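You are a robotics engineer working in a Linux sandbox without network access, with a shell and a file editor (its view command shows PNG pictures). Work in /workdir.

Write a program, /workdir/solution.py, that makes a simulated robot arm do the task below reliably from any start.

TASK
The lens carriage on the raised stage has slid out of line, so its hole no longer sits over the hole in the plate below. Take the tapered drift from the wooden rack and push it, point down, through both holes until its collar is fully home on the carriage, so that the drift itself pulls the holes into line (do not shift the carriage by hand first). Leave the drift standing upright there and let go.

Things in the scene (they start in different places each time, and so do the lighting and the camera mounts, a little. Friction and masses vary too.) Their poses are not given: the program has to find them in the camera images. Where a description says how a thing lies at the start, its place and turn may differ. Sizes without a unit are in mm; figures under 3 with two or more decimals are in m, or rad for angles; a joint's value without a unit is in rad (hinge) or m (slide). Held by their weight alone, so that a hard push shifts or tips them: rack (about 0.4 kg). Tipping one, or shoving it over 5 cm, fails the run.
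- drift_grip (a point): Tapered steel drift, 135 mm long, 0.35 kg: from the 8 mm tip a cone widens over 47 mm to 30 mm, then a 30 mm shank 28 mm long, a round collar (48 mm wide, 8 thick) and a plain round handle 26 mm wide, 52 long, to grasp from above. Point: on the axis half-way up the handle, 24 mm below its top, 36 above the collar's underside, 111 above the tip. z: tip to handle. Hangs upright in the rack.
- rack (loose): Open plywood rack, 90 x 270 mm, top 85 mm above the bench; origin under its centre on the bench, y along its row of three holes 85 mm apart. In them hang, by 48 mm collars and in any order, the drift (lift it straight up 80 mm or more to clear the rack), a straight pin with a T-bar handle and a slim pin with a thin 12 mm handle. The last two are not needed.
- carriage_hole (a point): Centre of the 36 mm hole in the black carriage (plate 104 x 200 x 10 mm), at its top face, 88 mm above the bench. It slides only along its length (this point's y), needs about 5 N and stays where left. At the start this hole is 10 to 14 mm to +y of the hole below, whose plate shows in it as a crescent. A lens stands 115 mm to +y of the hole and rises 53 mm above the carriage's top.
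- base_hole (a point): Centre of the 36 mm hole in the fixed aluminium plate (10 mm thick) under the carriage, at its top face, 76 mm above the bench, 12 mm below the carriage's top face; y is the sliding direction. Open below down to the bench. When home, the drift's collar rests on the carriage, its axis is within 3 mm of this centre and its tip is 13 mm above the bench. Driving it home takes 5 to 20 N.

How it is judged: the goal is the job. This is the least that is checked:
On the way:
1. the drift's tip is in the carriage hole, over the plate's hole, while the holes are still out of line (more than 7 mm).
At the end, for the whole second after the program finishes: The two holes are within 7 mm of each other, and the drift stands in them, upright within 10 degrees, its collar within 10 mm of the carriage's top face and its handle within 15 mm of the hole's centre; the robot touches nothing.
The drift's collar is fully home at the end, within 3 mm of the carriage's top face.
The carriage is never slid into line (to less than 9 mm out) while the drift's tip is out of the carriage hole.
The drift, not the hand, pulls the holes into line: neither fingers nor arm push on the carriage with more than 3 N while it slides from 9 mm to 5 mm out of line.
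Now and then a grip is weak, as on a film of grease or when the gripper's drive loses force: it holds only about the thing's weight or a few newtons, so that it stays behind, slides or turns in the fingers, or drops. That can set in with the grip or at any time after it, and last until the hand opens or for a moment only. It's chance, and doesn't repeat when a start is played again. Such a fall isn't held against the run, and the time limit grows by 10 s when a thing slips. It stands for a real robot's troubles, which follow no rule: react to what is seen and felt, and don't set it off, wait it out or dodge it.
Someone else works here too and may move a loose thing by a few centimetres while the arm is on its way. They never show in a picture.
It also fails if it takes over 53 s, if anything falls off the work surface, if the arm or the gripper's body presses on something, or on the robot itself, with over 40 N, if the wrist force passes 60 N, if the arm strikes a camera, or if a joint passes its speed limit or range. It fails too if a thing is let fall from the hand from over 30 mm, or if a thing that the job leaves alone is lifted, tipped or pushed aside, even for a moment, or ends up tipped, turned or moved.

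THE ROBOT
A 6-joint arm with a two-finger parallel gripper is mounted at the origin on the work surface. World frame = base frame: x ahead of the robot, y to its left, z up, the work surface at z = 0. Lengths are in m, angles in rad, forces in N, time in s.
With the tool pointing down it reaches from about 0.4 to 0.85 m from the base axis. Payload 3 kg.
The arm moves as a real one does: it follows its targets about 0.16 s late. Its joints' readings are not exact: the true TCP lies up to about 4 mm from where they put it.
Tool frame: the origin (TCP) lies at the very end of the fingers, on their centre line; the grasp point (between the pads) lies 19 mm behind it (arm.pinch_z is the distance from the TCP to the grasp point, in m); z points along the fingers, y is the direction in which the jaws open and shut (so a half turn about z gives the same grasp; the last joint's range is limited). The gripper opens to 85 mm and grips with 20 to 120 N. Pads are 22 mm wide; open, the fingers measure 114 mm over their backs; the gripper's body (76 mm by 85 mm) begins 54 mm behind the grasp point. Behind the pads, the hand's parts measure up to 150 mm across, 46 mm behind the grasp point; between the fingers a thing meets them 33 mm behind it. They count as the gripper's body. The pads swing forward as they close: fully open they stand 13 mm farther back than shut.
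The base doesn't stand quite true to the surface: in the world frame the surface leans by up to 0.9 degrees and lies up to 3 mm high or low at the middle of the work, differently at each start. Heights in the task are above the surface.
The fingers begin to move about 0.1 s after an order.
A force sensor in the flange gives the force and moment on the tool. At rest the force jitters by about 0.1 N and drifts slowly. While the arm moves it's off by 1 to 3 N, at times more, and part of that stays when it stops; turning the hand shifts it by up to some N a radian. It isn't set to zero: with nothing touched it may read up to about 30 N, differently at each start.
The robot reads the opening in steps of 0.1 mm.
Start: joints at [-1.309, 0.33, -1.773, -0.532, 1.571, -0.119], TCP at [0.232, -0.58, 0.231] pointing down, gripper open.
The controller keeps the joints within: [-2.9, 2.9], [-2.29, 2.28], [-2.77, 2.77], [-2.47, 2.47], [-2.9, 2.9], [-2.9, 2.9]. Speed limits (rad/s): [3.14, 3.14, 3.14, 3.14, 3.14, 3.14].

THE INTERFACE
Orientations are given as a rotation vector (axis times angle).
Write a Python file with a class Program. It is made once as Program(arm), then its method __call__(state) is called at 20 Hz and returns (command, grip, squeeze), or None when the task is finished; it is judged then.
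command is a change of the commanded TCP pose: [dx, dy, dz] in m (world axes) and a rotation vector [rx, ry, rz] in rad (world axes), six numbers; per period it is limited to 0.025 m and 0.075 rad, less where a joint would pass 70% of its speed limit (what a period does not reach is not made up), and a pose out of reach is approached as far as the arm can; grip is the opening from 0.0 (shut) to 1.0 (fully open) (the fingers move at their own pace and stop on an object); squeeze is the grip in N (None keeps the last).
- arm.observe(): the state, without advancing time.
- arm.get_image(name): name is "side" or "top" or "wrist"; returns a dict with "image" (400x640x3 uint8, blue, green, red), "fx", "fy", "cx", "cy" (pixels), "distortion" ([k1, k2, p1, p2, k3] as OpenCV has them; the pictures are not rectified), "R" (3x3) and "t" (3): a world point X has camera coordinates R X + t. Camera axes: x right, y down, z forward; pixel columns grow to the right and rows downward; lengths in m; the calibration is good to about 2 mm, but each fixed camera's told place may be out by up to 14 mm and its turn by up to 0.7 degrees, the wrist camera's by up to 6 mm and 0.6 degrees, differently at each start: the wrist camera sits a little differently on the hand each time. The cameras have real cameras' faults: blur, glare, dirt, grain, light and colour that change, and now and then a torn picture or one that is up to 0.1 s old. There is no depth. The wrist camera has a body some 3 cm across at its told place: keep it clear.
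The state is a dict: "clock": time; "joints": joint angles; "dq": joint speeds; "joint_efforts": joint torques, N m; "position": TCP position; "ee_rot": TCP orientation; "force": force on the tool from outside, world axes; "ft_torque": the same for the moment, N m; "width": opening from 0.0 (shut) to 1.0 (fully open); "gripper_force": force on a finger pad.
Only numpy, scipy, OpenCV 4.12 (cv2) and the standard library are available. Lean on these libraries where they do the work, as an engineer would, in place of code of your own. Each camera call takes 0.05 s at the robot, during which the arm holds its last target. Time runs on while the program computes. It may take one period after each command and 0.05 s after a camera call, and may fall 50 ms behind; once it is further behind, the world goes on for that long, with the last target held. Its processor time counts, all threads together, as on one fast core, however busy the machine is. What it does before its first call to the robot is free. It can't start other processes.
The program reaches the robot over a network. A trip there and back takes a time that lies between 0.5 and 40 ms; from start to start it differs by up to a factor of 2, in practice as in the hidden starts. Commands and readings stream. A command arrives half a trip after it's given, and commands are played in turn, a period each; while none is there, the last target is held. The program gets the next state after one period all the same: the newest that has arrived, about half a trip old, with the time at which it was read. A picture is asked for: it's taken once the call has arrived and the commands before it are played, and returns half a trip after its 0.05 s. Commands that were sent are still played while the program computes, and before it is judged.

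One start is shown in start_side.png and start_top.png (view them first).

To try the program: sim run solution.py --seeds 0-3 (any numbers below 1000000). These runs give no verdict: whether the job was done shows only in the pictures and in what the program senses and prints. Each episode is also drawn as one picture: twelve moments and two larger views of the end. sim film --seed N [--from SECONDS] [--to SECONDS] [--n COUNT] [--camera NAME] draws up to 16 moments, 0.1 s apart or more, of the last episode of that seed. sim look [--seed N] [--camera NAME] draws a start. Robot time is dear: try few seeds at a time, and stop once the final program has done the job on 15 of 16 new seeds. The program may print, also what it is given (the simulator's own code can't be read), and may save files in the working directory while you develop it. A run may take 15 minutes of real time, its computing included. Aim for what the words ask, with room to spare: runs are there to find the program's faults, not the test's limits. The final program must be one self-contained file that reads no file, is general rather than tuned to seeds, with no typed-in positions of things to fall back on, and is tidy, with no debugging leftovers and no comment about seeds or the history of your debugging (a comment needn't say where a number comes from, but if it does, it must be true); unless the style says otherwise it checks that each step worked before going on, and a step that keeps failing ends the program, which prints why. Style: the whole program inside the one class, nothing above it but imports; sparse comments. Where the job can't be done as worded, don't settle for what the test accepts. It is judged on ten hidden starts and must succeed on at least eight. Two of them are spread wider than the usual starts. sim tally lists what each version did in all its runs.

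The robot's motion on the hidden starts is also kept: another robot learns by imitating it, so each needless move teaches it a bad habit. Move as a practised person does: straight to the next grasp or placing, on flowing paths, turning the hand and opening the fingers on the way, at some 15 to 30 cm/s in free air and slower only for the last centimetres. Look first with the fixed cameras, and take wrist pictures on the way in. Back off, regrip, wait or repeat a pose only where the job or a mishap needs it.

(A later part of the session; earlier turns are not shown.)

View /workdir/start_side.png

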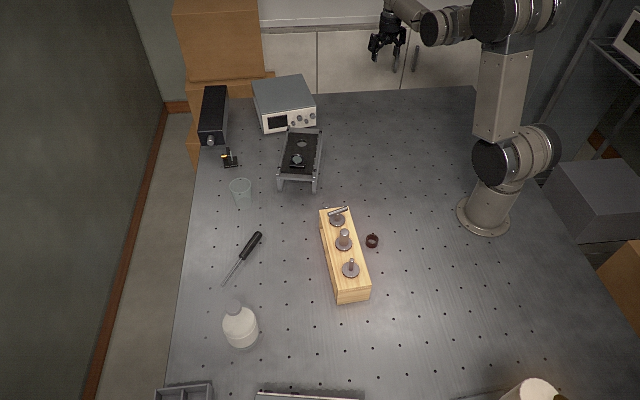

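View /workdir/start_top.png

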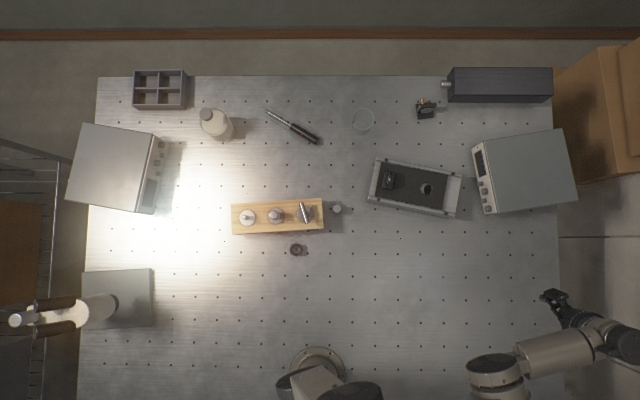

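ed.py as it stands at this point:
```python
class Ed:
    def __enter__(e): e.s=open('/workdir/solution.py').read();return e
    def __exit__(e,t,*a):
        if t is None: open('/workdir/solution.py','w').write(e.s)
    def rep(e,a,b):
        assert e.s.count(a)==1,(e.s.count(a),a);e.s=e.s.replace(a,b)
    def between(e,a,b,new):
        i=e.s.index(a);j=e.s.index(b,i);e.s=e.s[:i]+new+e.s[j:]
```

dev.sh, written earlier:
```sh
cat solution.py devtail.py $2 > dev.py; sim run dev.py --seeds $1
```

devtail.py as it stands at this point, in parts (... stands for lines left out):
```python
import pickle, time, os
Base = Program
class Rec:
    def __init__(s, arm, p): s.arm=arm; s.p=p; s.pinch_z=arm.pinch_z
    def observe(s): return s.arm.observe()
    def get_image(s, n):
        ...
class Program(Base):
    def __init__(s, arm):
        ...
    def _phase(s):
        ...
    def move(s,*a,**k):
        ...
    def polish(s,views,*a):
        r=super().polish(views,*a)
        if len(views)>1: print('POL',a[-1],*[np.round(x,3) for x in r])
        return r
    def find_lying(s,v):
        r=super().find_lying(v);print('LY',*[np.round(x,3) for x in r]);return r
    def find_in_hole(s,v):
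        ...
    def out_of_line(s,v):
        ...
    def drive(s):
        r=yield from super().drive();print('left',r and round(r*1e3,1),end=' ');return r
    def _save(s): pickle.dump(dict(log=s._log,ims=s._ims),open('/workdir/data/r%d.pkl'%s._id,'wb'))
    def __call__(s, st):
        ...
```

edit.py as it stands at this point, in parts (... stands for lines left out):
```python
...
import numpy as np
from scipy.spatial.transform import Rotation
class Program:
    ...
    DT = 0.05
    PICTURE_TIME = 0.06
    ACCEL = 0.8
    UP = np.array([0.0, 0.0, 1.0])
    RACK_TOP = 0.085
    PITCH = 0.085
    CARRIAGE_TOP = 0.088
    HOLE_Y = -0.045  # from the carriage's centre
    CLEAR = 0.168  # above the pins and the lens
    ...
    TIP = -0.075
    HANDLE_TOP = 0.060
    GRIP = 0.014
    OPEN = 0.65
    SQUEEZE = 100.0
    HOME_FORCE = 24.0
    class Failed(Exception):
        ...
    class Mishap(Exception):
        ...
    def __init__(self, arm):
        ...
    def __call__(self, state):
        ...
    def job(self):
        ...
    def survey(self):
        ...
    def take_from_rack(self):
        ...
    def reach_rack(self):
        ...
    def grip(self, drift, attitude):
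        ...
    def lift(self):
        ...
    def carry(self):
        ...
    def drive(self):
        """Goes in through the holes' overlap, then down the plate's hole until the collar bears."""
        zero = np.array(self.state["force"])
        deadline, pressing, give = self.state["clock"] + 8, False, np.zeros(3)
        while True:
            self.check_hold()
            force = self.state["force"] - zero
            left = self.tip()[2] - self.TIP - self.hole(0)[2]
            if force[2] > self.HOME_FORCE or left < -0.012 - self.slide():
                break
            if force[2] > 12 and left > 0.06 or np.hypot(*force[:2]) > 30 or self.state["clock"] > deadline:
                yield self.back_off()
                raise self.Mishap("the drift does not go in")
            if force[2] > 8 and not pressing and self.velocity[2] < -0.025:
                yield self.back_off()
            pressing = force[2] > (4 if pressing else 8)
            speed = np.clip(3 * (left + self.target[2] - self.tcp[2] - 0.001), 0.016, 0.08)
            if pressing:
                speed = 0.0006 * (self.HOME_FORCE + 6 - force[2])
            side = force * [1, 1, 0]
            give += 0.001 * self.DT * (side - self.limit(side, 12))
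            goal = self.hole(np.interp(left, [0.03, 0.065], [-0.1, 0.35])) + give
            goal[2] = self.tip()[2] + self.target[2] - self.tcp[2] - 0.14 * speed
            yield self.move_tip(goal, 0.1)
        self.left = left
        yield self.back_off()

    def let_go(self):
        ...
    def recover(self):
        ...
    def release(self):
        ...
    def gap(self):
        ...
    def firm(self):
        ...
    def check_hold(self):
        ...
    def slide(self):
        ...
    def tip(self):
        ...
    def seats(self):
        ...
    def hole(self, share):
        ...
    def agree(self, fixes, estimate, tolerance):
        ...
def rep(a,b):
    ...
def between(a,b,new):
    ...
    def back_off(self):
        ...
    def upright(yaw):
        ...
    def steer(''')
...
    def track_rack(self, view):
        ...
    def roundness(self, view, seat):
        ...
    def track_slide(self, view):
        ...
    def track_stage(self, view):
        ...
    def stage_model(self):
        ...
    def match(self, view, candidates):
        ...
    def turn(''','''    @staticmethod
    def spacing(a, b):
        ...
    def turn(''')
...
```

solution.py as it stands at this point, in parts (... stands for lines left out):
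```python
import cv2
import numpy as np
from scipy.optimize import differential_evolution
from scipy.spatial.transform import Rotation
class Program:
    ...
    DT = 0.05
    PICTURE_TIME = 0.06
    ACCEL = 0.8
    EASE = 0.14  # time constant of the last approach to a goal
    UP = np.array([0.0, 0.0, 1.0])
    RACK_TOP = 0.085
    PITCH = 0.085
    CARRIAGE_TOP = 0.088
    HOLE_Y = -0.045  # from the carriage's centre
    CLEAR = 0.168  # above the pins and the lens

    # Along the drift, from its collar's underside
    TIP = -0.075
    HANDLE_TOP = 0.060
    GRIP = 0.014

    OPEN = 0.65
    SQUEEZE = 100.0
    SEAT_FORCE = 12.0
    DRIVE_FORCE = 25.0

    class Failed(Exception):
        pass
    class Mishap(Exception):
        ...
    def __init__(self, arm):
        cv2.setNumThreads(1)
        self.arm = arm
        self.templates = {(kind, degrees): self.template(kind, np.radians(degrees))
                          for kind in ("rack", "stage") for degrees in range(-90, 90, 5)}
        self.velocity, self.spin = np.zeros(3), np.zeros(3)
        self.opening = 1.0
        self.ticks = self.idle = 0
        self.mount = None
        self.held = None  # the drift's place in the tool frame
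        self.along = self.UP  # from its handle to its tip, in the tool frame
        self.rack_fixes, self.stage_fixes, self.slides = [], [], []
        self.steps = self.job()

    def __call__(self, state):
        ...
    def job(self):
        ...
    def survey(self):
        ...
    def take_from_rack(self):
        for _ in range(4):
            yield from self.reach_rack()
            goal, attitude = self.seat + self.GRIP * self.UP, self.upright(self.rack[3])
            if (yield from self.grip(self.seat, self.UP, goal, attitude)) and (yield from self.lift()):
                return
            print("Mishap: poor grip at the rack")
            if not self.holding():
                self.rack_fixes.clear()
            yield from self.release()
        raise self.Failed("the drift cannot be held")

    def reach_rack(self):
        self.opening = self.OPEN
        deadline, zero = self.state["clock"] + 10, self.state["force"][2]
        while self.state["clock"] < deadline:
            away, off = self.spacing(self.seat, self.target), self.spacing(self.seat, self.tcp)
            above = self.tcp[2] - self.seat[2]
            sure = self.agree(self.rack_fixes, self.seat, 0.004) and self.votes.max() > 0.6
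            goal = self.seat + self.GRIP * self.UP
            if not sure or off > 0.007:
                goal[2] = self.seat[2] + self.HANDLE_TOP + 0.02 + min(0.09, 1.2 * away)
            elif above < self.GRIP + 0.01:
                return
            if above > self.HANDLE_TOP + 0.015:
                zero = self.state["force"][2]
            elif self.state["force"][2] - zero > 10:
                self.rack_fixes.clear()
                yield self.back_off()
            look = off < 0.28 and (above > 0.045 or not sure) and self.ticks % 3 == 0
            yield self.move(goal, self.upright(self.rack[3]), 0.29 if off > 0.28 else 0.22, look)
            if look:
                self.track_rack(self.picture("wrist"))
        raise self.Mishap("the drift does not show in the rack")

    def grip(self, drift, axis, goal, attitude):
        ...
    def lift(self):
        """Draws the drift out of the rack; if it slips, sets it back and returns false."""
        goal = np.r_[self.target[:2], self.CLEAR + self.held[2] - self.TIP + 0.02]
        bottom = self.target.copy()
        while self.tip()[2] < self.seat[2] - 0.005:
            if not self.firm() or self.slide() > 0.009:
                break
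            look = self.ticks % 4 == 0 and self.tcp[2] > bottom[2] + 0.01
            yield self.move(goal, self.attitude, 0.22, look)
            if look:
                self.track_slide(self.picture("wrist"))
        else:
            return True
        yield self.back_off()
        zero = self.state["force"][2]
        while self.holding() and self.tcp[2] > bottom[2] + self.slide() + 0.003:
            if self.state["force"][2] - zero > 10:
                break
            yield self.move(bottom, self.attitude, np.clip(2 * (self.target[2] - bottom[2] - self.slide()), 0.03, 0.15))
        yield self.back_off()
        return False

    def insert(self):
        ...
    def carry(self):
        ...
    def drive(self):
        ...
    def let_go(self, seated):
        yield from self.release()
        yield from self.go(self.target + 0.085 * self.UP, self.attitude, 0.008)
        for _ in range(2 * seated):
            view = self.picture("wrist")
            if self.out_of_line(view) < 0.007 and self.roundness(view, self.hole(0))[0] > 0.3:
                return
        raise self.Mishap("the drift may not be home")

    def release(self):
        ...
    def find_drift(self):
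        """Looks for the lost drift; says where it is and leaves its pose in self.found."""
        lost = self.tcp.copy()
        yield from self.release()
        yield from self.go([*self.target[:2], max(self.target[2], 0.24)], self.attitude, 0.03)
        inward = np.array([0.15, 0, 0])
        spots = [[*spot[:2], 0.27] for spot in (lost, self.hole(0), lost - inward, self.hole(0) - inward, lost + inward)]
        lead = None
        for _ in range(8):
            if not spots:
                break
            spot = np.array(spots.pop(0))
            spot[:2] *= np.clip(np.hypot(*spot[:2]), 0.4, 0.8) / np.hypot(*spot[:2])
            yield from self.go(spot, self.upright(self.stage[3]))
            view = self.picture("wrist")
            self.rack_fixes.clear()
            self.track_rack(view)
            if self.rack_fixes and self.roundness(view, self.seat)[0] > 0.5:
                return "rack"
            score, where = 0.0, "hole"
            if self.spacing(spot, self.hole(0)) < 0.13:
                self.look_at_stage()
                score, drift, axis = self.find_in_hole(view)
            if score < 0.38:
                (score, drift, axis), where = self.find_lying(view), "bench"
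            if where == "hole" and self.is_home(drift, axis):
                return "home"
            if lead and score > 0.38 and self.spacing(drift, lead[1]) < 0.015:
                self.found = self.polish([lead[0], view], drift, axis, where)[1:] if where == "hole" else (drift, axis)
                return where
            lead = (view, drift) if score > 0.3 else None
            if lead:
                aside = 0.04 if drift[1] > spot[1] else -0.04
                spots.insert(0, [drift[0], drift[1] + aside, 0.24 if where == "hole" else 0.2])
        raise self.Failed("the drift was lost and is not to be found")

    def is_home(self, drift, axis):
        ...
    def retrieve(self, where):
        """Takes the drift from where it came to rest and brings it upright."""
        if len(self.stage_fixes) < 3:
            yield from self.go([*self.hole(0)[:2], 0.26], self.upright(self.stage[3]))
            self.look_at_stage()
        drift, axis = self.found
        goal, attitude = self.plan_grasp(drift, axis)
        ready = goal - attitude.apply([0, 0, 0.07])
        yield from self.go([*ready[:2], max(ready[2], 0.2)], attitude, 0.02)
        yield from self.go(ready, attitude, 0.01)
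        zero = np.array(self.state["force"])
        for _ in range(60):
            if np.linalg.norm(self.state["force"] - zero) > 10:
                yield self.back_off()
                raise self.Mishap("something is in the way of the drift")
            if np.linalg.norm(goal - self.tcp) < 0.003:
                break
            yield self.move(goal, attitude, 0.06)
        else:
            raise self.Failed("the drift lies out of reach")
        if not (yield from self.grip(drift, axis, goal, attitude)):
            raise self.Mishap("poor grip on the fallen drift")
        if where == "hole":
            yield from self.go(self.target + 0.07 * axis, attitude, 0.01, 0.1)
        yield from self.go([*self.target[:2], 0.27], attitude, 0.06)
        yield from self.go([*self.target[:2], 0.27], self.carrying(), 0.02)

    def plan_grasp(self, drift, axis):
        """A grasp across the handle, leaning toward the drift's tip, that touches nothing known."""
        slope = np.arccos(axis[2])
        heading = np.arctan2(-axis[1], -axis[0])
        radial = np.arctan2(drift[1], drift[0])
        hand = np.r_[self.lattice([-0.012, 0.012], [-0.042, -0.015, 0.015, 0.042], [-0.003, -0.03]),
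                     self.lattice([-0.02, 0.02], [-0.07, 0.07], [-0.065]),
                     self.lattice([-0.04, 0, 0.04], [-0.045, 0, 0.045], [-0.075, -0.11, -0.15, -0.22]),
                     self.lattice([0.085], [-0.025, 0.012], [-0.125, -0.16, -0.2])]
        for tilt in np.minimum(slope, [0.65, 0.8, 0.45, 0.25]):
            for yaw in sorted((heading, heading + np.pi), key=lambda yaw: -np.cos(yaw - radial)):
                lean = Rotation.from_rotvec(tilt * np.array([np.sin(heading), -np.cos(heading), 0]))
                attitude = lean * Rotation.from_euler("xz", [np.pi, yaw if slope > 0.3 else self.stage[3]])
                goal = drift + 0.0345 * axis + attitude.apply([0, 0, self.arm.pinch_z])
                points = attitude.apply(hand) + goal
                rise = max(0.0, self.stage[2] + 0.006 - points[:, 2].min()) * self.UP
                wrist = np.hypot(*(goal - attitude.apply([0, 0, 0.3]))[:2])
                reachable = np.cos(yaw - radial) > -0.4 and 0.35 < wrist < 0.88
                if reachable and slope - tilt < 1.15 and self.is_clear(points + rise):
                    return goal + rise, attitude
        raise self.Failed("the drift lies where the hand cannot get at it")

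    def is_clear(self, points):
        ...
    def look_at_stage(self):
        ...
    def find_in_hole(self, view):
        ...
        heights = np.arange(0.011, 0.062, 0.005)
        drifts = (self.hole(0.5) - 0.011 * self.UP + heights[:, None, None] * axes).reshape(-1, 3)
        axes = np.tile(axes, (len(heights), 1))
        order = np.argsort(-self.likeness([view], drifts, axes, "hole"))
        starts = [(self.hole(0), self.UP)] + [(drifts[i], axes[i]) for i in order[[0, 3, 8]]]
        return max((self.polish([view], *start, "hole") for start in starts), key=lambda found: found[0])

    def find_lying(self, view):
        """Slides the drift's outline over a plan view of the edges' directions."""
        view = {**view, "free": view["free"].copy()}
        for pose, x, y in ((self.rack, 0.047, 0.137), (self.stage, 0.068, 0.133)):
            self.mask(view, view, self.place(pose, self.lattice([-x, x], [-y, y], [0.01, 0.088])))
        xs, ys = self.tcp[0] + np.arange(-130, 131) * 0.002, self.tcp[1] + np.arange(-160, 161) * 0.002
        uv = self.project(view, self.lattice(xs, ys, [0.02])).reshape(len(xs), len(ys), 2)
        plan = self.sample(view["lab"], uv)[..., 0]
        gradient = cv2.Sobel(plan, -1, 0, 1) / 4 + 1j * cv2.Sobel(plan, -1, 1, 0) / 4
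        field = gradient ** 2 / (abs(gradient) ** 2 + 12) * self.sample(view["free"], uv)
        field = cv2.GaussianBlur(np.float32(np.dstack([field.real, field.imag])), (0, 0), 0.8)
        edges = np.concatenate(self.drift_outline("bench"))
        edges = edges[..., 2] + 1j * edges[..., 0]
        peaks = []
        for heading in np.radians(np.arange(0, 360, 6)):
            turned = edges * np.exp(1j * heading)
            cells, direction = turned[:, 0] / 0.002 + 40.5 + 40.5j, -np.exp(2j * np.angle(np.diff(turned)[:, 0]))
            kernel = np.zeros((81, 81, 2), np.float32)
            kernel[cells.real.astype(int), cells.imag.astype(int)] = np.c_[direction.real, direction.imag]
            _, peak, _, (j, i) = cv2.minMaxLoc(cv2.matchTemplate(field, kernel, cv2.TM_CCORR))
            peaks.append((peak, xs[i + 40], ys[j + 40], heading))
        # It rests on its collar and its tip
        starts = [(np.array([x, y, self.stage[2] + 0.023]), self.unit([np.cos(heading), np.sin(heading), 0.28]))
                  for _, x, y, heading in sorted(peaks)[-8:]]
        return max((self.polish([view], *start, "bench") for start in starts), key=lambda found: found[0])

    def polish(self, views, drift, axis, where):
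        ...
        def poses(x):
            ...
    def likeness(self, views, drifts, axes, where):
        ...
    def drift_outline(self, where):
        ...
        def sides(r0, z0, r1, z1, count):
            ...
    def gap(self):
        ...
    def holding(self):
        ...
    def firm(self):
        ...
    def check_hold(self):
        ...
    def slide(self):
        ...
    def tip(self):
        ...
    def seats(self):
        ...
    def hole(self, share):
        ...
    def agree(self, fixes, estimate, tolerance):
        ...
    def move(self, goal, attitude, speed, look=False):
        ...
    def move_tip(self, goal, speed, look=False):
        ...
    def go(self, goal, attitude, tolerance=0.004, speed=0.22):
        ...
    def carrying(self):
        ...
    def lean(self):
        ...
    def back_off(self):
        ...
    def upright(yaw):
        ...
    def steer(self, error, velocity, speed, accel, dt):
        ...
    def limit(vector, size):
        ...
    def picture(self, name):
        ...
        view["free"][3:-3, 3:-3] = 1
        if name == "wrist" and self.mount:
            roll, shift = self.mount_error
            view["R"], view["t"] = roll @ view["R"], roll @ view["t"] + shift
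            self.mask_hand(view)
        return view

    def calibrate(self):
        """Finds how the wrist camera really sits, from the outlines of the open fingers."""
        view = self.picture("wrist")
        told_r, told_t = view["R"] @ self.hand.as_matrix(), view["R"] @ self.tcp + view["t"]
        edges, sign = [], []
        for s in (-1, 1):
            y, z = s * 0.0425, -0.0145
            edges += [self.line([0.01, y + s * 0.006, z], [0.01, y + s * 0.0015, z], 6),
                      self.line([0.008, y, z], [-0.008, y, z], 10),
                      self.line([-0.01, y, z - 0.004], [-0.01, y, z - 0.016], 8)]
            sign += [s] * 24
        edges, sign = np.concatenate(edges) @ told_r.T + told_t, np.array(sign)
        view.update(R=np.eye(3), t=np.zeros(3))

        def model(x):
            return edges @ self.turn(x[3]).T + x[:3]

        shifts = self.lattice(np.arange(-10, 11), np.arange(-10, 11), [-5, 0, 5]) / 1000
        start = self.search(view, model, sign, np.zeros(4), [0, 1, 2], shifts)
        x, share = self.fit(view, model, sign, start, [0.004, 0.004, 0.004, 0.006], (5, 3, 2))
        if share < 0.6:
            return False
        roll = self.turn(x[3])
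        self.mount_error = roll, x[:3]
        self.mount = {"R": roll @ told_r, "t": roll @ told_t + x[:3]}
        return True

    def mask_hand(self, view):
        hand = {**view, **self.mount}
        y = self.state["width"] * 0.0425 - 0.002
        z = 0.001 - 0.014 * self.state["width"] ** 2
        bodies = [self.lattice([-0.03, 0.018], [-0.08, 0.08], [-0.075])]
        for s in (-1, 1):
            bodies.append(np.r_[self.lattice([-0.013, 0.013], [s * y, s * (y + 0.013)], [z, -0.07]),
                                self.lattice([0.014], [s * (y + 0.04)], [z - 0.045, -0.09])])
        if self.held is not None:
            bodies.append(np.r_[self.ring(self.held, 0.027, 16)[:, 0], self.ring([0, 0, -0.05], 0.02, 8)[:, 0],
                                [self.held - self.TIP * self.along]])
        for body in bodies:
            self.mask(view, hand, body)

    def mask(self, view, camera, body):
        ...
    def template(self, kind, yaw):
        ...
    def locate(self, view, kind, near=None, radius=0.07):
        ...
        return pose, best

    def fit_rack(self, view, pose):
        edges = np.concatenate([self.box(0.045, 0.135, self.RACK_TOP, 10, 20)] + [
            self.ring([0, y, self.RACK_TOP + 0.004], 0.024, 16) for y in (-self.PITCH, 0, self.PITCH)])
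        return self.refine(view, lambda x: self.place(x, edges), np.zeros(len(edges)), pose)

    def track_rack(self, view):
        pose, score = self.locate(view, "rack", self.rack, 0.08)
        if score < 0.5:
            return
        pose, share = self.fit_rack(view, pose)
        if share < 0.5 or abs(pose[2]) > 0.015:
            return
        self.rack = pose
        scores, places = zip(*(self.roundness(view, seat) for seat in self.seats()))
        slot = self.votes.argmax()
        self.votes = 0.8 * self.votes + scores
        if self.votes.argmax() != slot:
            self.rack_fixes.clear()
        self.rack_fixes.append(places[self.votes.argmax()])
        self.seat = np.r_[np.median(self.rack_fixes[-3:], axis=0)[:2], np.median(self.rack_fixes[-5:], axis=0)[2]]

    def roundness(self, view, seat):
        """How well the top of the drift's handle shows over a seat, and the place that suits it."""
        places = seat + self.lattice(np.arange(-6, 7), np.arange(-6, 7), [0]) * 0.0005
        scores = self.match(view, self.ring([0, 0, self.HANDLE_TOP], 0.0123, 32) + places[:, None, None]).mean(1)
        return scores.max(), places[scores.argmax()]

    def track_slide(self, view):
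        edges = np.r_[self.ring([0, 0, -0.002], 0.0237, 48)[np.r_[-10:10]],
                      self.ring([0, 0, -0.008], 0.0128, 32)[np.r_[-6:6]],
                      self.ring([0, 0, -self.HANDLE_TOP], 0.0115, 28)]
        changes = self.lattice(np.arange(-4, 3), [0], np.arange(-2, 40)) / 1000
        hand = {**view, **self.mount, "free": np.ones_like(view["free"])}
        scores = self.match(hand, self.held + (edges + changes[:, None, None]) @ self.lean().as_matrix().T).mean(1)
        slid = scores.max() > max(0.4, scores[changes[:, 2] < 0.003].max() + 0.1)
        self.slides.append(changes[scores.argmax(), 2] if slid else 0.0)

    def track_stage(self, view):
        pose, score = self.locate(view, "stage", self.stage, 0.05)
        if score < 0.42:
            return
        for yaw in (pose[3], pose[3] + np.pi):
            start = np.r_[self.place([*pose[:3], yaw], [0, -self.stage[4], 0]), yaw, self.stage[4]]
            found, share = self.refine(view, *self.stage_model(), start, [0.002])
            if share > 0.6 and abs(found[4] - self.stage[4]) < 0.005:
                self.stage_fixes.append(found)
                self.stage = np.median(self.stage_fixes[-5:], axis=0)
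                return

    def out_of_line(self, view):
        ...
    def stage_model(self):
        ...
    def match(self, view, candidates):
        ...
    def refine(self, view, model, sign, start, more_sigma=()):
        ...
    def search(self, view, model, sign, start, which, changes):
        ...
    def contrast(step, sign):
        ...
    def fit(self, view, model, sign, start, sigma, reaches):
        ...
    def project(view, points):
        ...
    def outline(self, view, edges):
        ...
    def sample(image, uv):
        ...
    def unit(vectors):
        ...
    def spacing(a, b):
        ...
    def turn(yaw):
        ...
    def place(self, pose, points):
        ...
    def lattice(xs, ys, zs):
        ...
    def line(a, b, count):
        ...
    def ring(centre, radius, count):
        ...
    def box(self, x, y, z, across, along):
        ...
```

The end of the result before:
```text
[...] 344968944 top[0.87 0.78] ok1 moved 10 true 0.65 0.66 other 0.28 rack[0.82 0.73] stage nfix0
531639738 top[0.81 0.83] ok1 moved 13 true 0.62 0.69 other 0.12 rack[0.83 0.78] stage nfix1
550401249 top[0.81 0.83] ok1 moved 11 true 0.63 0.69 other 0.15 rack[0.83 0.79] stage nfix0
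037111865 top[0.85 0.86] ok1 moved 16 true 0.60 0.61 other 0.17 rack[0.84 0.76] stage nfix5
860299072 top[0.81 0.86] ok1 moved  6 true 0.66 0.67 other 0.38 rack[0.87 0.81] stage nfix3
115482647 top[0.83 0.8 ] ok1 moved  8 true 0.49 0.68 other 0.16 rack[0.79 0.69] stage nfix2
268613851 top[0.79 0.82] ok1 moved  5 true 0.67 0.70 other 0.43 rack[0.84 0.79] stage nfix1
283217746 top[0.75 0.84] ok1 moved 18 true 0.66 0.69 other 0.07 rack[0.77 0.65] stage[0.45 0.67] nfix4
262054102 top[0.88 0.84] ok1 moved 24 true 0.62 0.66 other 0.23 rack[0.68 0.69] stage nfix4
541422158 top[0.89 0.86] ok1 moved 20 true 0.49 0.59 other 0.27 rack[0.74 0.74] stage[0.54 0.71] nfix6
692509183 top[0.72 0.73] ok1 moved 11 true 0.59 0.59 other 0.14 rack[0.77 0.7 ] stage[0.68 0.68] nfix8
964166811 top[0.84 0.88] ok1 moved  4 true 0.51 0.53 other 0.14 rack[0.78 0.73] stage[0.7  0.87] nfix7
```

```bash
cd /workdir; python3 - <<'E'
from ed import *
with Ed() as e:
    e.between("    def track_rack","    def roundness",'''    def track_rack(self, view):
        pose, score = self.locate(view, "rack", self.rack, 0.08)
        pose, share = self.fit_rack(view, pose if score > 0.45 else self.rack)
        if share < 0.5 or abs(pose[2]) > 0.015:
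            return
        self.rack = pose
        scores, places = zip(*(self.roundness(view, seat) for seat in self.seats()))
        slot = self.votes.argmax()
        if not self.clarity:
            self.votes = 0.8 * self.votes + scores
            if self.votes.argmax() != slot:
                slot = self.votes.argmax()
                self.rack_fixes.clear()
        elif scores[slot] < 0.65 * self.clarity:
            return
        self.rack_fixes.append([*places[slot], scores[slot]])
        self.seat = np.r_[np.median(self.rack_fixes[-3:], axis=0)[:2], np.median(self.rack_fixes[-5:], axis=0)[2]]

''')
    e.rep('''        self.mount = None
''','''        self.mount = None
        self.clarity = None  # how well the drift's handle showed in the rack; the measure for later looks
''')
    e.rep('''            yield from self.reach_rack()
''','''            yield from self.reach_rack()
            self.clarity = self.clarity or np.median(self.rack_fixes[-5:], axis=0)[3]
''')
    e.rep('''        deadline, zero = self.state["clock"] + 10, self.state["force"][2]''','''        deadline = self.state["clock"] + 4 + self.spacing(self.seat, self.tcp) / 0.12
        zero = self.state["force"][2]''')
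    e.rep('''raise self.Mishap("the drift does not show in the rack")''','''raise (self.Mishap if self.clarity else self.Failed)("the drift does not show in the rack")''')
    e.rep("self.roundness(view, self.hole(0))[0] > 0.3:","self.roundness(view, self.hole(0))[0] > 0.4 * self.clarity:")
    e.rep("if self.rack_fixes and self.roundness(view, self.seat)[0] > 0.5:","if self.rack_fixes:")
    e.rep("if score < 0.38:","if score < 0.67 * self.clarity:")
    e.rep("lead and score > 0.38 and","lead and score > 0.58 * self.clarity and")
    e.rep("lead = (view, drift) if score > 0.3 else None","lead = (view, drift, axis) if score > 0.47 * self.clarity else None")
    e.rep('self.find_lying(view), "bench"','self.find_lying(view, lead), "bench"')
    e.rep("def find_lying(self, view):","def find_lying(self, view, lead):")
    e.rep('''sorted(peaks)[-8:]]
''','''sorted(peaks)[-8:]]
        if lead and lead[1][2] < 0.04:
            starts.append(lead[1:])
''')
    e.rep('''                return where
''','''                return "home" if where == "hole" and self.is_home(*self.found) else where
''')
    e.rep('''        spots = [[*spot[:2], 0.27] for spot in (lost, self.hole(0), lost - inward, self.hole(0) - inward, lost + inward)]
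        lead = None
        for _ in range(8):''','''        spots = [[*spot[:2], 0.27] for spot in (lost, self.hole(0), self.hole(0) + inward, lost + inward,
                                                self.seat, lost - inward, self.hole(0) - inward)]
        lead = None
        for _ in range(10):''')
    e.rep("OPEN = 0.65","OPEN = 0.6")
    e.rep('''        ready = goal''','''        self.opening = 0.7
        ready = goal''')
    e.rep("[-0.042, -0.015, 0.015, 0.042]","[-0.044, -0.015, 0.015, 0.044]")
    e.rep("scores[changes[:, 2] < 0.003].max() + 0.1","scores[changes[:, 2] < 0.009].max() + 0.08")
    e.rep("self.slide() > 0.009","self.slide() > 0")
    e.rep('''        if score < 0.42:
            return
        for yaw in (pose[3], pose[3] + np.pi):
            start = np.r_[self.place([*pose[:3], yaw], [0, -self.stage[4], 0]), yaw, self.stage[4]]
''','''        starts = [self.stage] if self.stage_fixes else []
        if score > 0.4:
            for yaw in (pose[3], pose[3] + np.pi):
                starts.append(np.r_[self.place([*pose[:3], yaw], [0, -self.stage[4], 0]), yaw, self.stage[4]])
        for start in starts:
''')
E
sed -i 's/def find_lying(s,v):/def find_lying(s,v,l):/; s/find_lying(v);/find_lying(v,l);/' devtail.py; cat solution.py | sed -n 1,520p; wc solution.py; awk 'length>120' solution.py
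```

```text
import cv2
import numpy as np
from scipy.optimize import differential_evolution
from scipy.spatial.transform import Rotation


class Program:
    """Takes the drift from its rack and drives it home through carriage and plate.

    The rack's and the stage's poses are [x, y, rise, yaw]; the stage's also holds how far the
    carriage is out of line. The drift is placed by the centre of its collar's underside.
    """

    DT = 0.05
    PICTURE_TIME = 0.06
    ACCEL = 0.8
    EASE = 0.14  # time constant of the last approach to a goal
    UP = np.array([0.0, 0.0, 1.0])

    RACK_TOP = 0.085
    PITCH = 0.085
    CARRIAGE_TOP = 0.088
    HOLE_Y = -0.045  # from the carriage's centre
    CLEAR = 0.168  # above the pins and the lens

    # Along the drift, from its collar's underside
    TIP = -0.075
    HANDLE_TOP = 0.060
    GRIP = 0.014

    OPEN = 0.6
    SQUEEZE = 100.0
    SEAT_FORCE = 12.0
    DRIVE_FORCE = 25.0

    class Failed(Exception):
        pass

    class Mishap(Exception):
        pass

    def __init__(self, arm):
        cv2.setNumThreads(1)
        self.arm = arm
        self.templates = {(kind, degrees): self.template(kind, np.radians(degrees))
                          for kind in ("rack", "stage") for degrees in range(-90, 90, 5)}
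        self.velocity, self.spin = np.zeros(3), np.zeros(3)
        self.opening = 1.0
        self.ticks = self.idle = 0
        self.mount = None
        self.clarity = None  # how well the drift's handle showed in the rack; the measure for later looks
        self.held = None  # the drift's place in the tool frame
        self.along = self.UP  # from its handle to its tip, in the tool frame
        self.rack_fixes, self.stage_fixes, self.slides = [], [], []
        self.steps = self.job()

    def __call__(self, state):
        self.state = state
        self.tcp = np.array(state["position"])
        self.hand = Rotation.from_rotvec(state["ee_rot"])
        try:
            return next(self.steps, None)
        except self.Failed as why:
            print(f"Stopped: {why}")
            return None

    # ---- The job

    def job(self):
        self.target, self.attitude = self.tcp.copy(), self.hand
        self.survey()
        where = "rack"
        for _ in range(5):
            try:
                if where == "rack":
                    yield from self.take_from_rack()
                else:
                    yield from self.retrieve(where)
                seated = yield from self.insert()
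                yield from self.let_go(seated)
                return
            except self.Mishap as why:
                print(f"Mishap: {why}")
            where = yield from self.find_drift()
            if where == "home":
                return
        raise self.Failed("too many mishaps")

    def survey(self):
        for _ in range(4):
            if self.calibrate():
                break
        else:
            raise self.Failed("the wrist camera does not show the fingers")
        best = {"rack": (None, 0.0), "stage": (None, 0.0)}
        for name in ("top", "side", "top", "side"):
            view = self.picture(name)
            for kind in best:
                if best[kind][1] < 0.62:
                    best[kind] = max(best[kind], (*self.locate(view, kind), view), key=lambda found: found[1])
            if min(found[1] for found in best.values()) >= 0.62:
                break
        for kind, found in best.items():
            if found[1] < 0.4:
                raise self.Failed(f"the {kind} is not to be seen")
        self.stage = np.r_[best["stage"][0], 0.012]
        self.rack, _, view = best["rack"]
        self.rack = self.fit_rack(view, self.rack)[0] * [1, 1, 0, 1]
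        self.votes = np.array([self.roundness(view, seat)[0] for seat in self.seats()])
        self.seat = self.seats()[self.votes.argmax()]

    def take_from_rack(self):
        for _ in range(4):
            yield from self.reach_rack()
            self.clarity = self.clarity or np.median(self.rack_fixes[-5:], axis=0)[3]
            goal, attitude = self.seat + self.GRIP * self.UP, self.upright(self.rack[3])
            if (yield from self.grip(self.seat, self.UP, goal, attitude)) and (yield from self.lift()):
                return
            print("Mishap: poor grip at the rack")
            if not self.holding():
                self.rack_fixes.clear()
            yield from self.release()
        raise self.Failed("the drift cannot be held")

    def reach_rack(self):
        self.opening = self.OPEN
        deadline = self.state["clock"] + 4 + self.spacing(self.seat, self.tcp) / 0.12
        zero = self.state["force"][2]
        while self.state["clock"] < deadline:
            away, off = self.spacing(self.seat, self.target), self.spacing(self.seat, self.tcp)
            above = self.tcp[2] - self.seat[2]
            sure = self.agree(self.rack_fixes, self.seat, 0.004) and self.votes.max() > 0.6
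            goal = self.seat + self.GRIP * self.UP
            if not sure or off > 0.007:
                goal[2] = self.seat[2] + self.HANDLE_TOP + 0.02 + min(0.09, 1.2 * away)
            elif above < self.GRIP + 0.01:
                return
            if above > self.HANDLE_TOP + 0.015:
                zero = self.state["force"][2]
            elif self.state["force"][2] - zero > 10:
                self.rack_fixes.clear()
                yield self.back_off()
            look = off < 0.28 and (above > 0.045 or not sure) and self.ticks % 3 == 0
            yield self.move(goal, self.upright(self.rack[3]), 0.29 if off > 0.28 else 0.22, look)
            if look:
                self.track_rack(self.picture("wrist"))
        raise (self.Mishap if self.clarity else self.Failed)("the drift does not show in the rack")

    def grip(self, drift, axis, goal, attitude):
        """Shuts the fingers on the handle; true if they hold it firmly."""
        self.opening = 0.0
        for _ in range(16):
            yield self.move(goal, attitude, 0.1)
            if self.firm():
                break
        self.held = self.hand.inv().apply(drift - self.tcp) * [1, 0, 1]
        self.along = self.unit(attitude.inv().apply(-axis) * [1, 0, 1])
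        self.slides.clear()
        return self.firm() and self.gap() < 0.029

    def lift(self):
        """Draws the drift out of the rack; if it slips, sets it back and returns false."""
        goal = np.r_[self.target[:2], self.CLEAR + self.held[2] - self.TIP + 0.02]
        bottom = self.target.copy()
        while self.tip()[2] < self.seat[2] - 0.005:
            if not self.firm() or self.slide() > 0:
                break
            look = self.ticks % 4 == 0 and self.tcp[2] > bottom[2] + 0.01
            yield self.move(goal, self.attitude, 0.22, look)
            if look:
                self.track_slide(self.picture("wrist"))
        else:
            return True
        yield self.back_off()
        zero = self.state["force"][2]
        while self.holding() and self.tcp[2] > bottom[2] + self.slide() + 0.003:
            if self.state["force"][2] - zero > 10:
                break
            yield self.move(bottom, self.attitude, np.clip(2 * (self.target[2] - bottom[2] - self.slide()), 0.03, 0.15))
        yield self.back_off()
        return False

    def insert(self):
        """True if the drift was felt to seat at the right height."""
        for _ in range(3):
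            yield from self.carry()
            left = yield from self.drive()
            if left is not None:
                return left < 0.005
            print("Mishap: the drift does not go in")
            yield from self.go(self.target + (self.CLEAR - 0.04 - self.tip()[2]) * self.UP, self.attitude, 0.01)
            self.look_at_stage()
        raise self.Failed("the drift does not go in")

    def carry(self):
        deadline = self.state["clock"] + 10
        while self.state["clock"] < deadline:
            yield from self.check_hold()
            entry, tip = self.hole(0.35), self.tip()
            ahead = tip + self.target - self.tcp
            goal = entry.copy()
            goal[2] = min(self.CLEAR, entry[2] + 0.012 + 1.3 * self.spacing(entry, ahead))
            if tip[2] < self.CLEAR - 0.035 and self.spacing(entry, tip) > 0.07:
                goal = tip + self.limit(entry - tip, 0.025)
                goal[2] = self.CLEAR + 0.03
            sure = self.agree(self.stage_fixes, self.stage, 0.002)
            if sure and self.spacing(entry, tip) < 0.004 and tip[2] < entry[2] + 0.03:
                return
            look = self.ticks % 3 == 0
            yield self.move_tip(goal, 0.25, look)
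            if look:
                view = self.picture("wrist")
                self.track_slide(view)
                self.track_stage(view)
        raise self.Failed("the carriage's hole is not to be found")

    def drive(self):
        """Goes in through the holes' overlap, then down the plate's hole until the collar bears.

        Returns how far above home the collar seems to be, or None if the drift is blocked.
        """
        zero = np.array(self.state["force"])
        deadline, pressing, give = self.state["clock"] + 9, False, np.zeros(3)
        while True:
            yield from self.check_hold()
            force = self.state["force"] - zero
            left = self.tip()[2] - self.TIP - self.hole(0)[2]
            if force[2] > (self.SEAT_FORCE if left < 0.005 else self.DRIVE_FORCE) or left < -0.014 - self.slide():
                break
            if force[2] > 10 and left > 0.06 or np.hypot(*force[:2]) > 30 or self.state["clock"] > deadline:
                yield self.back_off()
                return None
            if force[2] > 7 and not pressing and self.velocity[2] < -0.02:
                yield self.back_off()
            pressing = force[2] > (4 if pressing else 7)
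            lag = self.tcp[2] - self.target[2]
            speed = np.clip(3 * (left - lag - 0.001), 0.013, 0.06 if self.firm() else 0.03)
            if pressing:
                speed = 0.0004 * (self.DRIVE_FORCE + 10 - force[2])
            side = force * [1, 1, 0]
            give += 0.001 * self.DT * (side - self.limit(side, 11))
            goal = self.hole(np.interp(left, [0.03, 0.065], [-0.07, 0.35])) + give
            goal[2] = self.tip()[2] - lag - self.EASE * speed
            yield self.move_tip(goal, 0.1)
        yield self.back_off()
        return left

    def let_go(self, seated):
        yield from self.release()
        yield from self.go(self.target + 0.085 * self.UP, self.attitude, 0.008)
        for _ in range(2 * seated):
            view = self.picture("wrist")
            if self.out_of_line(view) < 0.007 and self.roundness(view, self.hole(0))[0] > 0.4 * self.clarity:
                return
        raise self.Mishap("the drift may not be home")

    def release(self):
        self.opening = self.OPEN
        for _ in range(20):
            if self.gap() > 0.033:
                break
            yield self.move(self.target, self.attitude, 0.1)
        self.held = None

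    # ---- After a slip

    def find_drift(self):
        """Looks for the lost drift; says where it is and leaves its pose in self.found."""
        lost = self.tcp.copy()
        yield from self.release()
        yield from self.go([*self.target[:2], max(self.target[2], 0.24)], self.attitude, 0.03)
        inward = np.array([0.15, 0, 0])
        spots = [[*spot[:2], 0.27] for spot in (lost, self.hole(0), self.hole(0) + inward, lost + inward,
                                                self.seat, lost - inward, self.hole(0) - inward)]
        lead = None
        for _ in range(10):
            if not spots:
                break
            spot = np.array(spots.pop(0))
            spot[:2] *= np.clip(np.hypot(*spot[:2]), 0.4, 0.8) / np.hypot(*spot[:2])
            yield from self.go(spot, self.upright(self.stage[3]))
            view = self.picture("wrist")
            self.rack_fixes.clear()
            self.track_rack(view)
            if self.rack_fixes:
                return "rack"
            score, where = 0.0, "hole"
            if self.spacing(spot, self.hole(0)) < 0.13:
                self.look_at_stage()
                score, drift, axis = self.find_in_hole(view)
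            if score < 0.67 * self.clarity:
                (score, drift, axis), where = self.find_lying(view, lead), "bench"
            if where == "hole" and self.is_home(drift, axis):
                return "home"
            if lead and score > 0.58 * self.clarity and self.spacing(drift, lead[1]) < 0.015:
                self.found = self.polish([lead[0], view], drift, axis, where)[1:] if where == "hole" else (drift, axis)
                return "home" if where == "hole" and self.is_home(*self.found) else where
            lead = (view, drift, axis) if score > 0.47 * self.clarity else None
            if lead:
                aside = 0.04 if drift[1] > spot[1] else -0.04
                spots.insert(0, [drift[0], drift[1] + aside, 0.24 if where == "hole" else 0.2])
        raise self.Failed("the drift was lost and is not to be found")

    def is_home(self, drift, axis):
        return axis[2] > 0.985 and drift[2] < self.hole(0)[2] + 0.006 and self.stage[4] < 0.007

    def retrieve(self, where):
        """Takes the drift from where it came to rest and brings it upright."""
        if len(self.stage_fixes) < 3:
            yield from self.go([*self.hole(0)[:2], 0.26], self.upright(self.stage[3]))
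            self.look_at_stage()
        drift, axis = self.found
        goal, attitude = self.plan_grasp(drift, axis)
        self.opening = 0.7
        ready = goal - attitude.apply([0, 0, 0.07])
        yield from self.go([*ready[:2], max(ready[2], 0.2)], attitude, 0.02)
        yield from self.go(ready, attitude, 0.01)
        zero = np.array(self.state["force"])
        for _ in range(60):
            if np.linalg.norm(self.state["force"] - zero) > 10:
                yield self.back_off()
                raise self.Mishap("something is in the way of the drift")
            if np.linalg.norm(goal - self.tcp) < 0.003:
                break
            yield self.move(goal, attitude, 0.06)
        else:
            raise self.Failed("the drift lies out of reach")
        if not (yield from self.grip(drift, axis, goal, attitude)):
            raise self.Mishap("poor grip on the fallen drift")
        if where == "hole":
            yield from self.go(self.target + 0.07 * axis, attitude, 0.01, 0.1)
        yield from self.go([*self.target[:2], 0.27], attitude, 0.06)
        yield from self.go([*self.target[:2], 0.27], self.carrying(), 0.02)

    def plan_grasp(self, drift, axis):
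        """A grasp across the handle, leaning toward the drift's tip, that touches nothing known."""
        slope = np.arccos(axis[2])
        heading = np.arctan2(-axis[1], -axis[0])
        radial = np.arctan2(drift[1], drift[0])
        hand = np.r_[self.lattice([-0.012, 0.012], [-0.044, -0.015, 0.015, 0.044], [-0.003, -0.03]),
                     self.lattice([-0.02, 0.02], [-0.07, 0.07], [-0.065]),
                     self.lattice([-0.04, 0, 0.04], [-0.045, 0, 0.045], [-0.075, -0.11, -0.15, -0.22]),
                     self.lattice([0.085], [-0.025, 0.012], [-0.125, -0.16, -0.2])]
        for tilt in np.minimum(slope, [0.65, 0.8, 0.45, 0.25]):
            for yaw in sorted((heading, heading + np.pi), key=lambda yaw: -np.cos(yaw - radial)):
                lean = Rotation.from_rotvec(tilt * np.array([np.sin(heading), -np.cos(heading), 0]))
                attitude = lean * Rotation.from_euler("xz", [np.pi, yaw if slope > 0.3 else self.stage[3]])
                goal = drift + 0.0345 * axis + attitude.apply([0, 0, self.arm.pinch_z])
                points = attitude.apply(hand) + goal
                rise = max(0.0, self.stage[2] + 0.006 - points[:, 2].min()) * self.UP
                wrist = np.hypot(*(goal - attitude.apply([0, 0, 0.3]))[:2])
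                reachable = np.cos(yaw - radial) > -0.4 and 0.35 < wrist < 0.88
                if reachable and slope - tilt < 1.15 and self.is_clear(points + rise):
                    return goal + rise, attitude
        raise self.Failed("the drift lies where the hand cannot get at it")

    def is_clear(self, points):
        blocks = ((self.rack, [-0.048, -0.138, -1], [0.048, 0.138, 0.09]),
                  (self.rack, [-0.04, -0.11, -1], [0.04, 0.11, 0.155]),
                  (self.stage, [-0.07, -0.133, -1], [0.07, 0.133, 0.092]),
                  (self.stage, [-0.03, 0.06, -1], [0.03, 0.1, 0.145]))
        for pose, low, high in blocks:
            local = (points - pose[:3]) @ self.turn(pose[3])
            if ((local > low) & (local < high)).all(1).any():
                return False
        return True

    def look_at_stage(self):
        if self.stage_fixes:
            self.stage[4] = self.out_of_line(self.picture("wrist"))
        self.stage_fixes.clear()
        for _ in range(3):
            self.track_stage(self.picture("wrist"))

    def find_in_hole(self, view):
        leans = self.lattice(np.arange(-12, 13), np.arange(-12, 13), [0]) * 0.07
        axes = Rotation.from_rotvec(leans[np.linalg.norm(leans, axis=1) < 0.9]).apply(self.UP)
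        heights = np.arange(0.011, 0.062, 0.005)
        drifts = (self.hole(0.5) - 0.011 * self.UP + heights[:, None, None] * axes).reshape(-1, 3)
        axes = np.tile(axes, (len(heights), 1))
        order = np.argsort(-self.likeness([view], drifts, axes, "hole"))
        starts = [(self.hole(0), self.UP)] + [(drifts[i], axes[i]) for i in order[[0, 3, 8]]]
        return max((self.polish([view], *start, "hole") for start in starts), key=lambda found: found[0])

    def find_lying(self, view, lead):
        """Slides the drift's outline over a plan view of the edges' directions."""
        view = {**view, "free": view["free"].copy()}
        for pose, x, y in ((self.rack, 0.047, 0.137), (self.stage, 0.068, 0.133)):
            self.mask(view, view, self.place(pose, self.lattice([-x, x], [-y, y], [0.01, 0.088])))
        xs, ys = self.tcp[0] + np.arange(-130, 131) * 0.002, self.tcp[1] + np.arange(-160, 161) * 0.002
        uv = self.project(view, self.lattice(xs, ys, [0.02])).reshape(len(xs), len(ys), 2)
        plan = self.sample(view["lab"], uv)[..., 0]
        gradient = cv2.Sobel(plan, -1, 0, 1) / 4 + 1j * cv2.Sobel(plan, -1, 1, 0) / 4
        field = gradient ** 2 / (abs(gradient) ** 2 + 12) * self.sample(view["free"], uv)
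        field = cv2.GaussianBlur(np.float32(np.dstack([field.real, field.imag])), (0, 0), 0.8)
        edges = np.concatenate(self.drift_outline("bench"))
        edges = edges[..., 2] + 1j * edges[..., 0]
        peaks = []
        for heading in np.radians(np.arange(0, 360, 6)):
            turned = edges * np.exp(1j * heading)
            cells, direction = turned[:, 0] / 0.002 + 40.5 + 40.5j, -np.exp(2j * np.angle(np.diff(turned)[:, 0]))
            kernel = np.zeros((81, 81, 2), np.float32)
            kernel[cells.real.astype(int), cells.imag.astype(int)] = np.c_[direction.real, direction.imag]
            _, peak, _, (j, i) = cv2.minMaxLoc(cv2.matchTemplate(field, kernel, cv2.TM_CCORR))
            peaks.append((peak, xs[i + 40], ys[j + 40], heading))
        # It rests on its collar and its tip
        starts = [(np.array([x, y, self.stage[2] + 0.023]), self.unit([np.cos(heading), np.sin(heading), 0.28]))
                  for _, x, y, heading in sorted(peaks)[-8:]]
        if lead and lead[1][2] < 0.04:
            starts.append(lead[1:])
        return max((self.polish([view], *start, "bench") for start in starts), key=lambda found: found[0])

    def polish(self, views, drift, axis, where):
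        """The pose near this one that best suits the views: score, place, axis."""
        first = self.unit(np.cross(axis, [0.01, 0, 1]))
        second = np.cross(axis, first)
        reach = np.array([0.008, 0.008, 0.001, 0.12, 0.02] if where == "bench" else [0.007, 0.007, 0.005, 0.12, 0.12])

        def poses(x):
            return drift + x[:3].T, self.unit(axis + np.outer(x[3], first) + np.outer(x[4], second))

        best = differential_evolution(lambda x: -self.likeness(views, *poses(x), where), np.c_[-reach, reach],
                                      popsize=12 * len(views), maxiter=14 * len(views), x0=0 * reach, seed=0,
                                      vectorized=True, updating="deferred", polish=False)
        return -best.fun, *(part[0] for part in poses(best.x[:, None]))

    def likeness(self, views, drifts, axes, where):
        """How well the views show the drift in each pose; all of its parts have to show."""
        parts = self.drift_outline(where)
        bounds = np.cumsum([len(part) for part in parts[:-1]])
        total = 0
        for view in views:
            side = self.unit(np.cross(axes, drifts + view["R"].T @ view["t"]))
            frames = np.stack([side, np.cross(axes, side), axes], 1)
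            total += self.match(view, drifts[:, None, None] + np.concatenate(parts) @ frames[:, None])
        means = [part.mean(1).clip(0.01) for part in np.split(total / len(views), bounds, 1)]
        return np.prod(means, 0) ** (1 / len(parts))

    def drift_outline(self, where):
        """The edges of the drift's parts, with z along it and y toward the camera."""
        def sides(r0, z0, r1, z1, count):
            return np.concatenate([self.line([s * r0, 0, z0], [s * r1, 0, z1], count) for s in (-1, 1)])

        handle = sides(0.013, 0.012, 0.013, 0.056, 7)
        if where == "hole":
            return [np.r_[handle, self.ring([0, 0, self.HANDLE_TOP], 0.0123, 20)], self.ring([0, 0, 0.005], 0.024, 24)]
        return [handle, self.ring([0, 0, self.HANDLE_TOP], 0.012, 16)[1:7],
                np.concatenate([self.ring([0, 0, z], 0.024, 20)[:10] for z in (0, 0.008)]),
                np.r_[sides(0.015, -0.028, 0.015, -0.002, 4), sides(0.004, self.TIP, 0.015, -0.028, 8)]]

    # ---- What is known

    def gap(self):
        return 0.085 * self.state["width"]

    def holding(self):
        return self.gap() > 0.022 and self.state["gripper_force"] > 0.5

    def firm(self):
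        return self.holding() and self.state["gripper_force"] > 0.6 * self.SQUEEZE

    def check_hold(self):
        if not self.holding():
            self.opening = self.OPEN
            yield self.back_off()
            raise self.Mishap("the drift has left the hand")

    def slide(self):
        """How far the drift has slid down in the fingers, going by the last two pictures."""
        return min(self.slides[-2:]) if len(self.slides) > 1 else 0.0

    def tip(self):
        return self.tcp + self.hand.apply(self.held + (self.slide() - self.TIP) * self.along)

    def seats(self):
        return self.place(self.rack, self.lattice([0], [-self.PITCH, 0, self.PITCH], [self.RACK_TOP]))

    def hole(self, share):
        """A point between the plate's hole (0) and the carriage's (1), level with the carriage."""
        return self.place(self.stage, [0, self.HOLE_Y + share * self.stage[4], self.CARRIAGE_TOP])

    def agree(self, fixes, estimate, tolerance):
        return len(fixes) > 2 and sum(self.spacing(fix, estimate) < tolerance for fix in fixes[-3:]) > 1 \
            and self.spacing(fixes[-1], estimate) < 0.01

    # ---- Motion

    def move(self, goal, attitude, speed, look=False):
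        """One period toward the goal; a longer one if a picture is about to hold up the commands."""
        dt = self.DT + look * self.PICTURE_TIME
        self.ticks += 1
        self.idle = self.idle + 1 if np.linalg.norm(np.r_[self.velocity, 0.1 * self.spin]) < 0.003 else 0
        astray = max(np.linalg.norm(self.target - self.tcp), 0.2 * (self.attitude * self.hand.inv()).magnitude())
        if self.idle > 8 and astray > 0.008:  # some commands were cut short at a joint's limit
            self.target, self.attitude, self.idle = self.tcp.copy(), self.hand, 0
        self.velocity = self.steer(np.asarray(goal) - self.target, self.velocity, speed, self.ACCEL, dt)
        self.spin = self.steer((attitude * self.attitude.inv()).as_rotvec(), self.spin, 0.65, 2.5, dt)
        shift, turn = self.limit(self.velocity * dt, 0.0245), self.limit(self.spin * dt, 0.073)
        self.target = self.target + shift
        self.attitude = Rotation.from_rotvec(turn) * self.attitude
        return np.r_[shift, turn], self.opening, self.SQUEEZE

    def move_tip(self, goal, speed, look=False):
        offset = self.tip() - self.tcp
        return self.move(goal - offset, self.carrying(), speed, look)

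    def go(self, goal, attitude, tolerance=0.004, speed=0.22):
        for _ in range(90):
            if np.linalg.norm(goal - self.tcp) < tolerance and (attitude * self.hand.inv()).magnitude() < 10 * tolerance:
                return
            yield self.move(goal, attitude, speed)

    def carrying(self):
        """The hand's attitude that holds the drift upright, with the jaws along the slide."""
        return self.upright(self.stage[3]) * self.lean().inv()

    def lean(self):
        return Rotation.from_rotvec([0, np.arctan2(self.along[0], self.along[2]), 0])

    def back_off(self):
  813  4686 40771 solution.py
            if np.linalg.norm(goal - self.tcp) < tolerance and (attitude * self.hand.inv()).magnitude() < 10 * tolerance:
        start = self.search(view, model, sign, self.stage, [4], np.arange(-0.006, 0.017, 0.001)[:, None] - self.stage[4])
```

```bash
cd /workdir; python3 - <<'E'
from ed import *
with Ed() as e:
    e.rep('return self.gap() > 0.022 and self.state["gripper_force"] > 0.5','return self.gap() > 0.019')
    e.between("        for _ in range(4):\n            if self.calibrate","        for kind, found in best.items()",'''        self.calibrate()
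        best = {"rack": (None, 0.0), "stage": (None, 0.0)}
        for name in ("top", "top", "side"):
            wanted = [kind for kind in best if best[kind][1] < 0.55]
            if wanted:
                view = self.picture(name)
            for kind in wanted:
                best[kind] = max(best[kind], (*self.locate(view, kind), view), key=lambda found: found[1])
''')
    e.between("    def calibrate","    def mask_hand",'''    def calibrate(self):
        """Finds how the wrist camera really sits, from the outlines of the open fingers."""
        fingers, z = [], -0.0145
        for s in (-1, 1):
            y = s * 0.0425
            fingers += [self.line([0.01, y + s * 0.006, z], [0.01, y + s * 0.0015, z], 6),
                        self.line([0.008, y, z], [-0.008, y, z], 10),
                        self.line([-0.01, y, z - 0.004], [-0.01, y, z - 0.016], 8)]
        sign = np.repeat([-1, 1], 24)
        shifts = self.lattice(np.arange(-10, 11), np.arange(-10, 11), [-5, 0, 5]) / 1000

        def model(x):
            return (np.concatenate(fingers) @ told_r.T + told_t) @ self.turn(x[3]).T + x[:3]

        for _ in range(3):
            view = self.picture("wrist")
            told_r, told_t = view["R"] @ self.hand.as_matrix(), view["R"] @ self.tcp + view["t"]
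            view.update(R=np.eye(3), t=np.zeros(3))
            start = self.search(view, model, sign, np.zeros(4), [0, 1, 2], shifts)
            error, share = self.fit(view, model, sign, start, [0.004, 0.004, 0.004, 0.006], (5, 3, 2))
            if share > 0.6:
                break
        else:
            print("The fingers do not show; using the wrist camera's told place")
            error = np.zeros(4)
        roll, shift = self.mount_error = self.turn(error[3]), error[:3]
        self.mount = {"R": roll @ told_r, "t": roll @ told_t + shift}

''')
    e.rep('''            left = yield from self.drive()
            if left is not None:
                return left < 0.005
''','''            outcome = yield from self.drive()
            if outcome != "blocked":
                return outcome == "seated"
''')
    e.rep('''until the collar bears.

        Returns how far above home the collar seems to be, or None if the drift is blocked.
        """''','''until the collar bears."""''')
    e.between("            if force[2] > (self.SEAT_FORCE","            if force[2] > 7 and",'''            outcome = None
            if force[2] > self.SEAT_FORCE and left < 0.005:
                outcome = "seated"
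            elif force[2] > 10 and left > 0.06 or np.hypot(*force[:2]) > 30 or self.state["clock"] > deadline:
                outcome = "blocked"
            elif force[2] > self.DRIVE_FORCE or left < -0.014 - self.slide():
                outcome = "doubtful"
            if outcome:
                yield self.back_off()
                return outcome
''')
    e.rep('''        yield self.back_off()
        return left

''','\n')
    e.rep('''        for _ in range(2 * seated):
            view = self.picture("wrist")
            if self.out_of_line(view) < 0.007 and self.roundness(view, self.hole(0))[0] > 0.4 * self.clarity:
                return
        raise self.Mishap("the drift may not be home")
''','''        if not (seated and (self.looks_done() or self.looks_done())):
            raise self.Mishap("the drift may not be home")

    def looks_done(self):
        view = self.picture("wrist")
        return self.out_of_line(view) < 0.007 and self.roundness(view, self.hole(0))[0] > 0.4 * self.clarity
''')
    e.rep("(self.looks_done() or self.looks_done())","any(self.looks_done() for _ in range(2))")
    e.rep('''            if np.linalg.norm(goal - self.tcp) < tolerance and (attitude * self.hand.inv()).magnitude() < 10 * tolerance:
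''','''            angle = (attitude * self.hand.inv()).magnitude()
            if max(np.linalg.norm(goal - self.tcp), 0.1 * angle) < tolerance:
''')
    e.rep('''        start = self.search(view, model, sign, self.stage, [4], np.arange(-0.006, 0.017, 0.001)[:, None] - self.stage[4])
''','''        changes = np.arange(-0.006, 0.017, 0.001)[:, None] - self.stage[4]
        start = self.search(view, model, sign, self.stage, [4], changes)
''')
s=open('devtail.py').read()
s=s.replace("print('left',r and round(r*1e3,1),end=' ')","print(r,'left %.1f'%(1e3*(s.tip()[2]-s.TIP-s.hole(0)[2])),end=' ')")
s=s.replace("'slides',","'rackjump %d'%(1e3*max([s.spacing(a,b) for a,b in zip(s.rack_fixes,s.rack_fixes[1:])]+[0])),'slides',")
open('devtail.py','w').write(s)
E
cat > emu.py <<'E'
Logged = Program
class Program(Logged):
    _moved=False;_n=0
    def track_rack(s,v):
        if not s._moved and s.spacing(s.tcp,s.seat)>.05:
            v=dict(v,t=v['t']-v['R']@np.array([.025,-.025,0]))
        else: s._moved=True
        super().track_rack(v)
    def grip(s,drift,axis,goal,att):
        s._n+=1
        if s._n>1: return (yield from super().grip(drift,axis,goal,att))
        yield from s.go(goal+[0,0,.02],att,.002)
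        r=yield from super().grip(drift+[0,0,.02],axis,goal+[0,0,.02],att);return r
    def track_slide(s,v):
        if s._ph.endswith('carry') and s.tip()[2]>.15: super().track_slide(v)
        elif s._ph.endswith('carry') and s.slides: super().track_slide(v)
E
sh dev.sh 30-32 emu.py | grep -v drawn
```

```text
seed 30: ran (12.62 s, 0.24 s of it while the program computed)
  peaks (forces smoothed over 0.04 s; joint_speed as a share of its limit): {'wrist_N': 17.06, 'joint_speed': 0.33}
  printed:
    id 776185986
    [0.0 reach_rack] [4.6 go] [5.3 grip] [5.6 lift] [6.1 carry] [8.1 drive] seated left 2.6 [10.2 release] [10.4 go] OFFSET 4.2 round 0.72 
    gmin 98 rackjump 35 slides [18, 18, 18, 18, 18, 19] id 776185986 stage [ 0.5952  0.3016 -0.0017  0.0647  0.0125]
seed 31: ran (15.62 s, 0.2 s of it while the program computed)
  peaks (forces smoothed over 0.04 s; joint_speed as a share of its limit): {'wrist_N': 23.12, 'joint_speed': 0.25}
  printed:
    id 899482418
    [0.0 reach_rack] [5.7 go] [6.3 grip] [6.7 lift] [7.2 carry] [10.9 drive] seated left -0.9 [13.2 release] [13.4 go] OFFSET 0.1 round 0.61 
    gmin 98 rackjump 34 slides [14, 14, 14, 14, 14, 15, 16, 15, 15, 16, 16, 16, 18, 17, 17, 17] id 899482418 stage [ 0.5803 -0.3069  0.0008 -0.0079  0.0137]
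seed 32: ran (12.97 s, 0.19 s of it while the program computed)
  peaks (forces smoothed over 0.04 s; joint_speed as a share of its limit): {'wrist_N': 12.94, 'joint_speed': 0.33}
  printed:
    id 666544213
    [0.0 reach_rack] [4.7 go] [5.3 grip] [5.7 lift] [6.2 carry] [8.2 drive] seated left -1.5 [10.6 release] [10.8 go] OFFSET 2.5 round 0.68 
    gmin 98 rackjump 35 slides [21, 21, 21, 18, 17, 21, 21, 21] id 666544213 stage [ 0.6331 -0.1327  0.003  -0.1056  0.0122]
3 run
```

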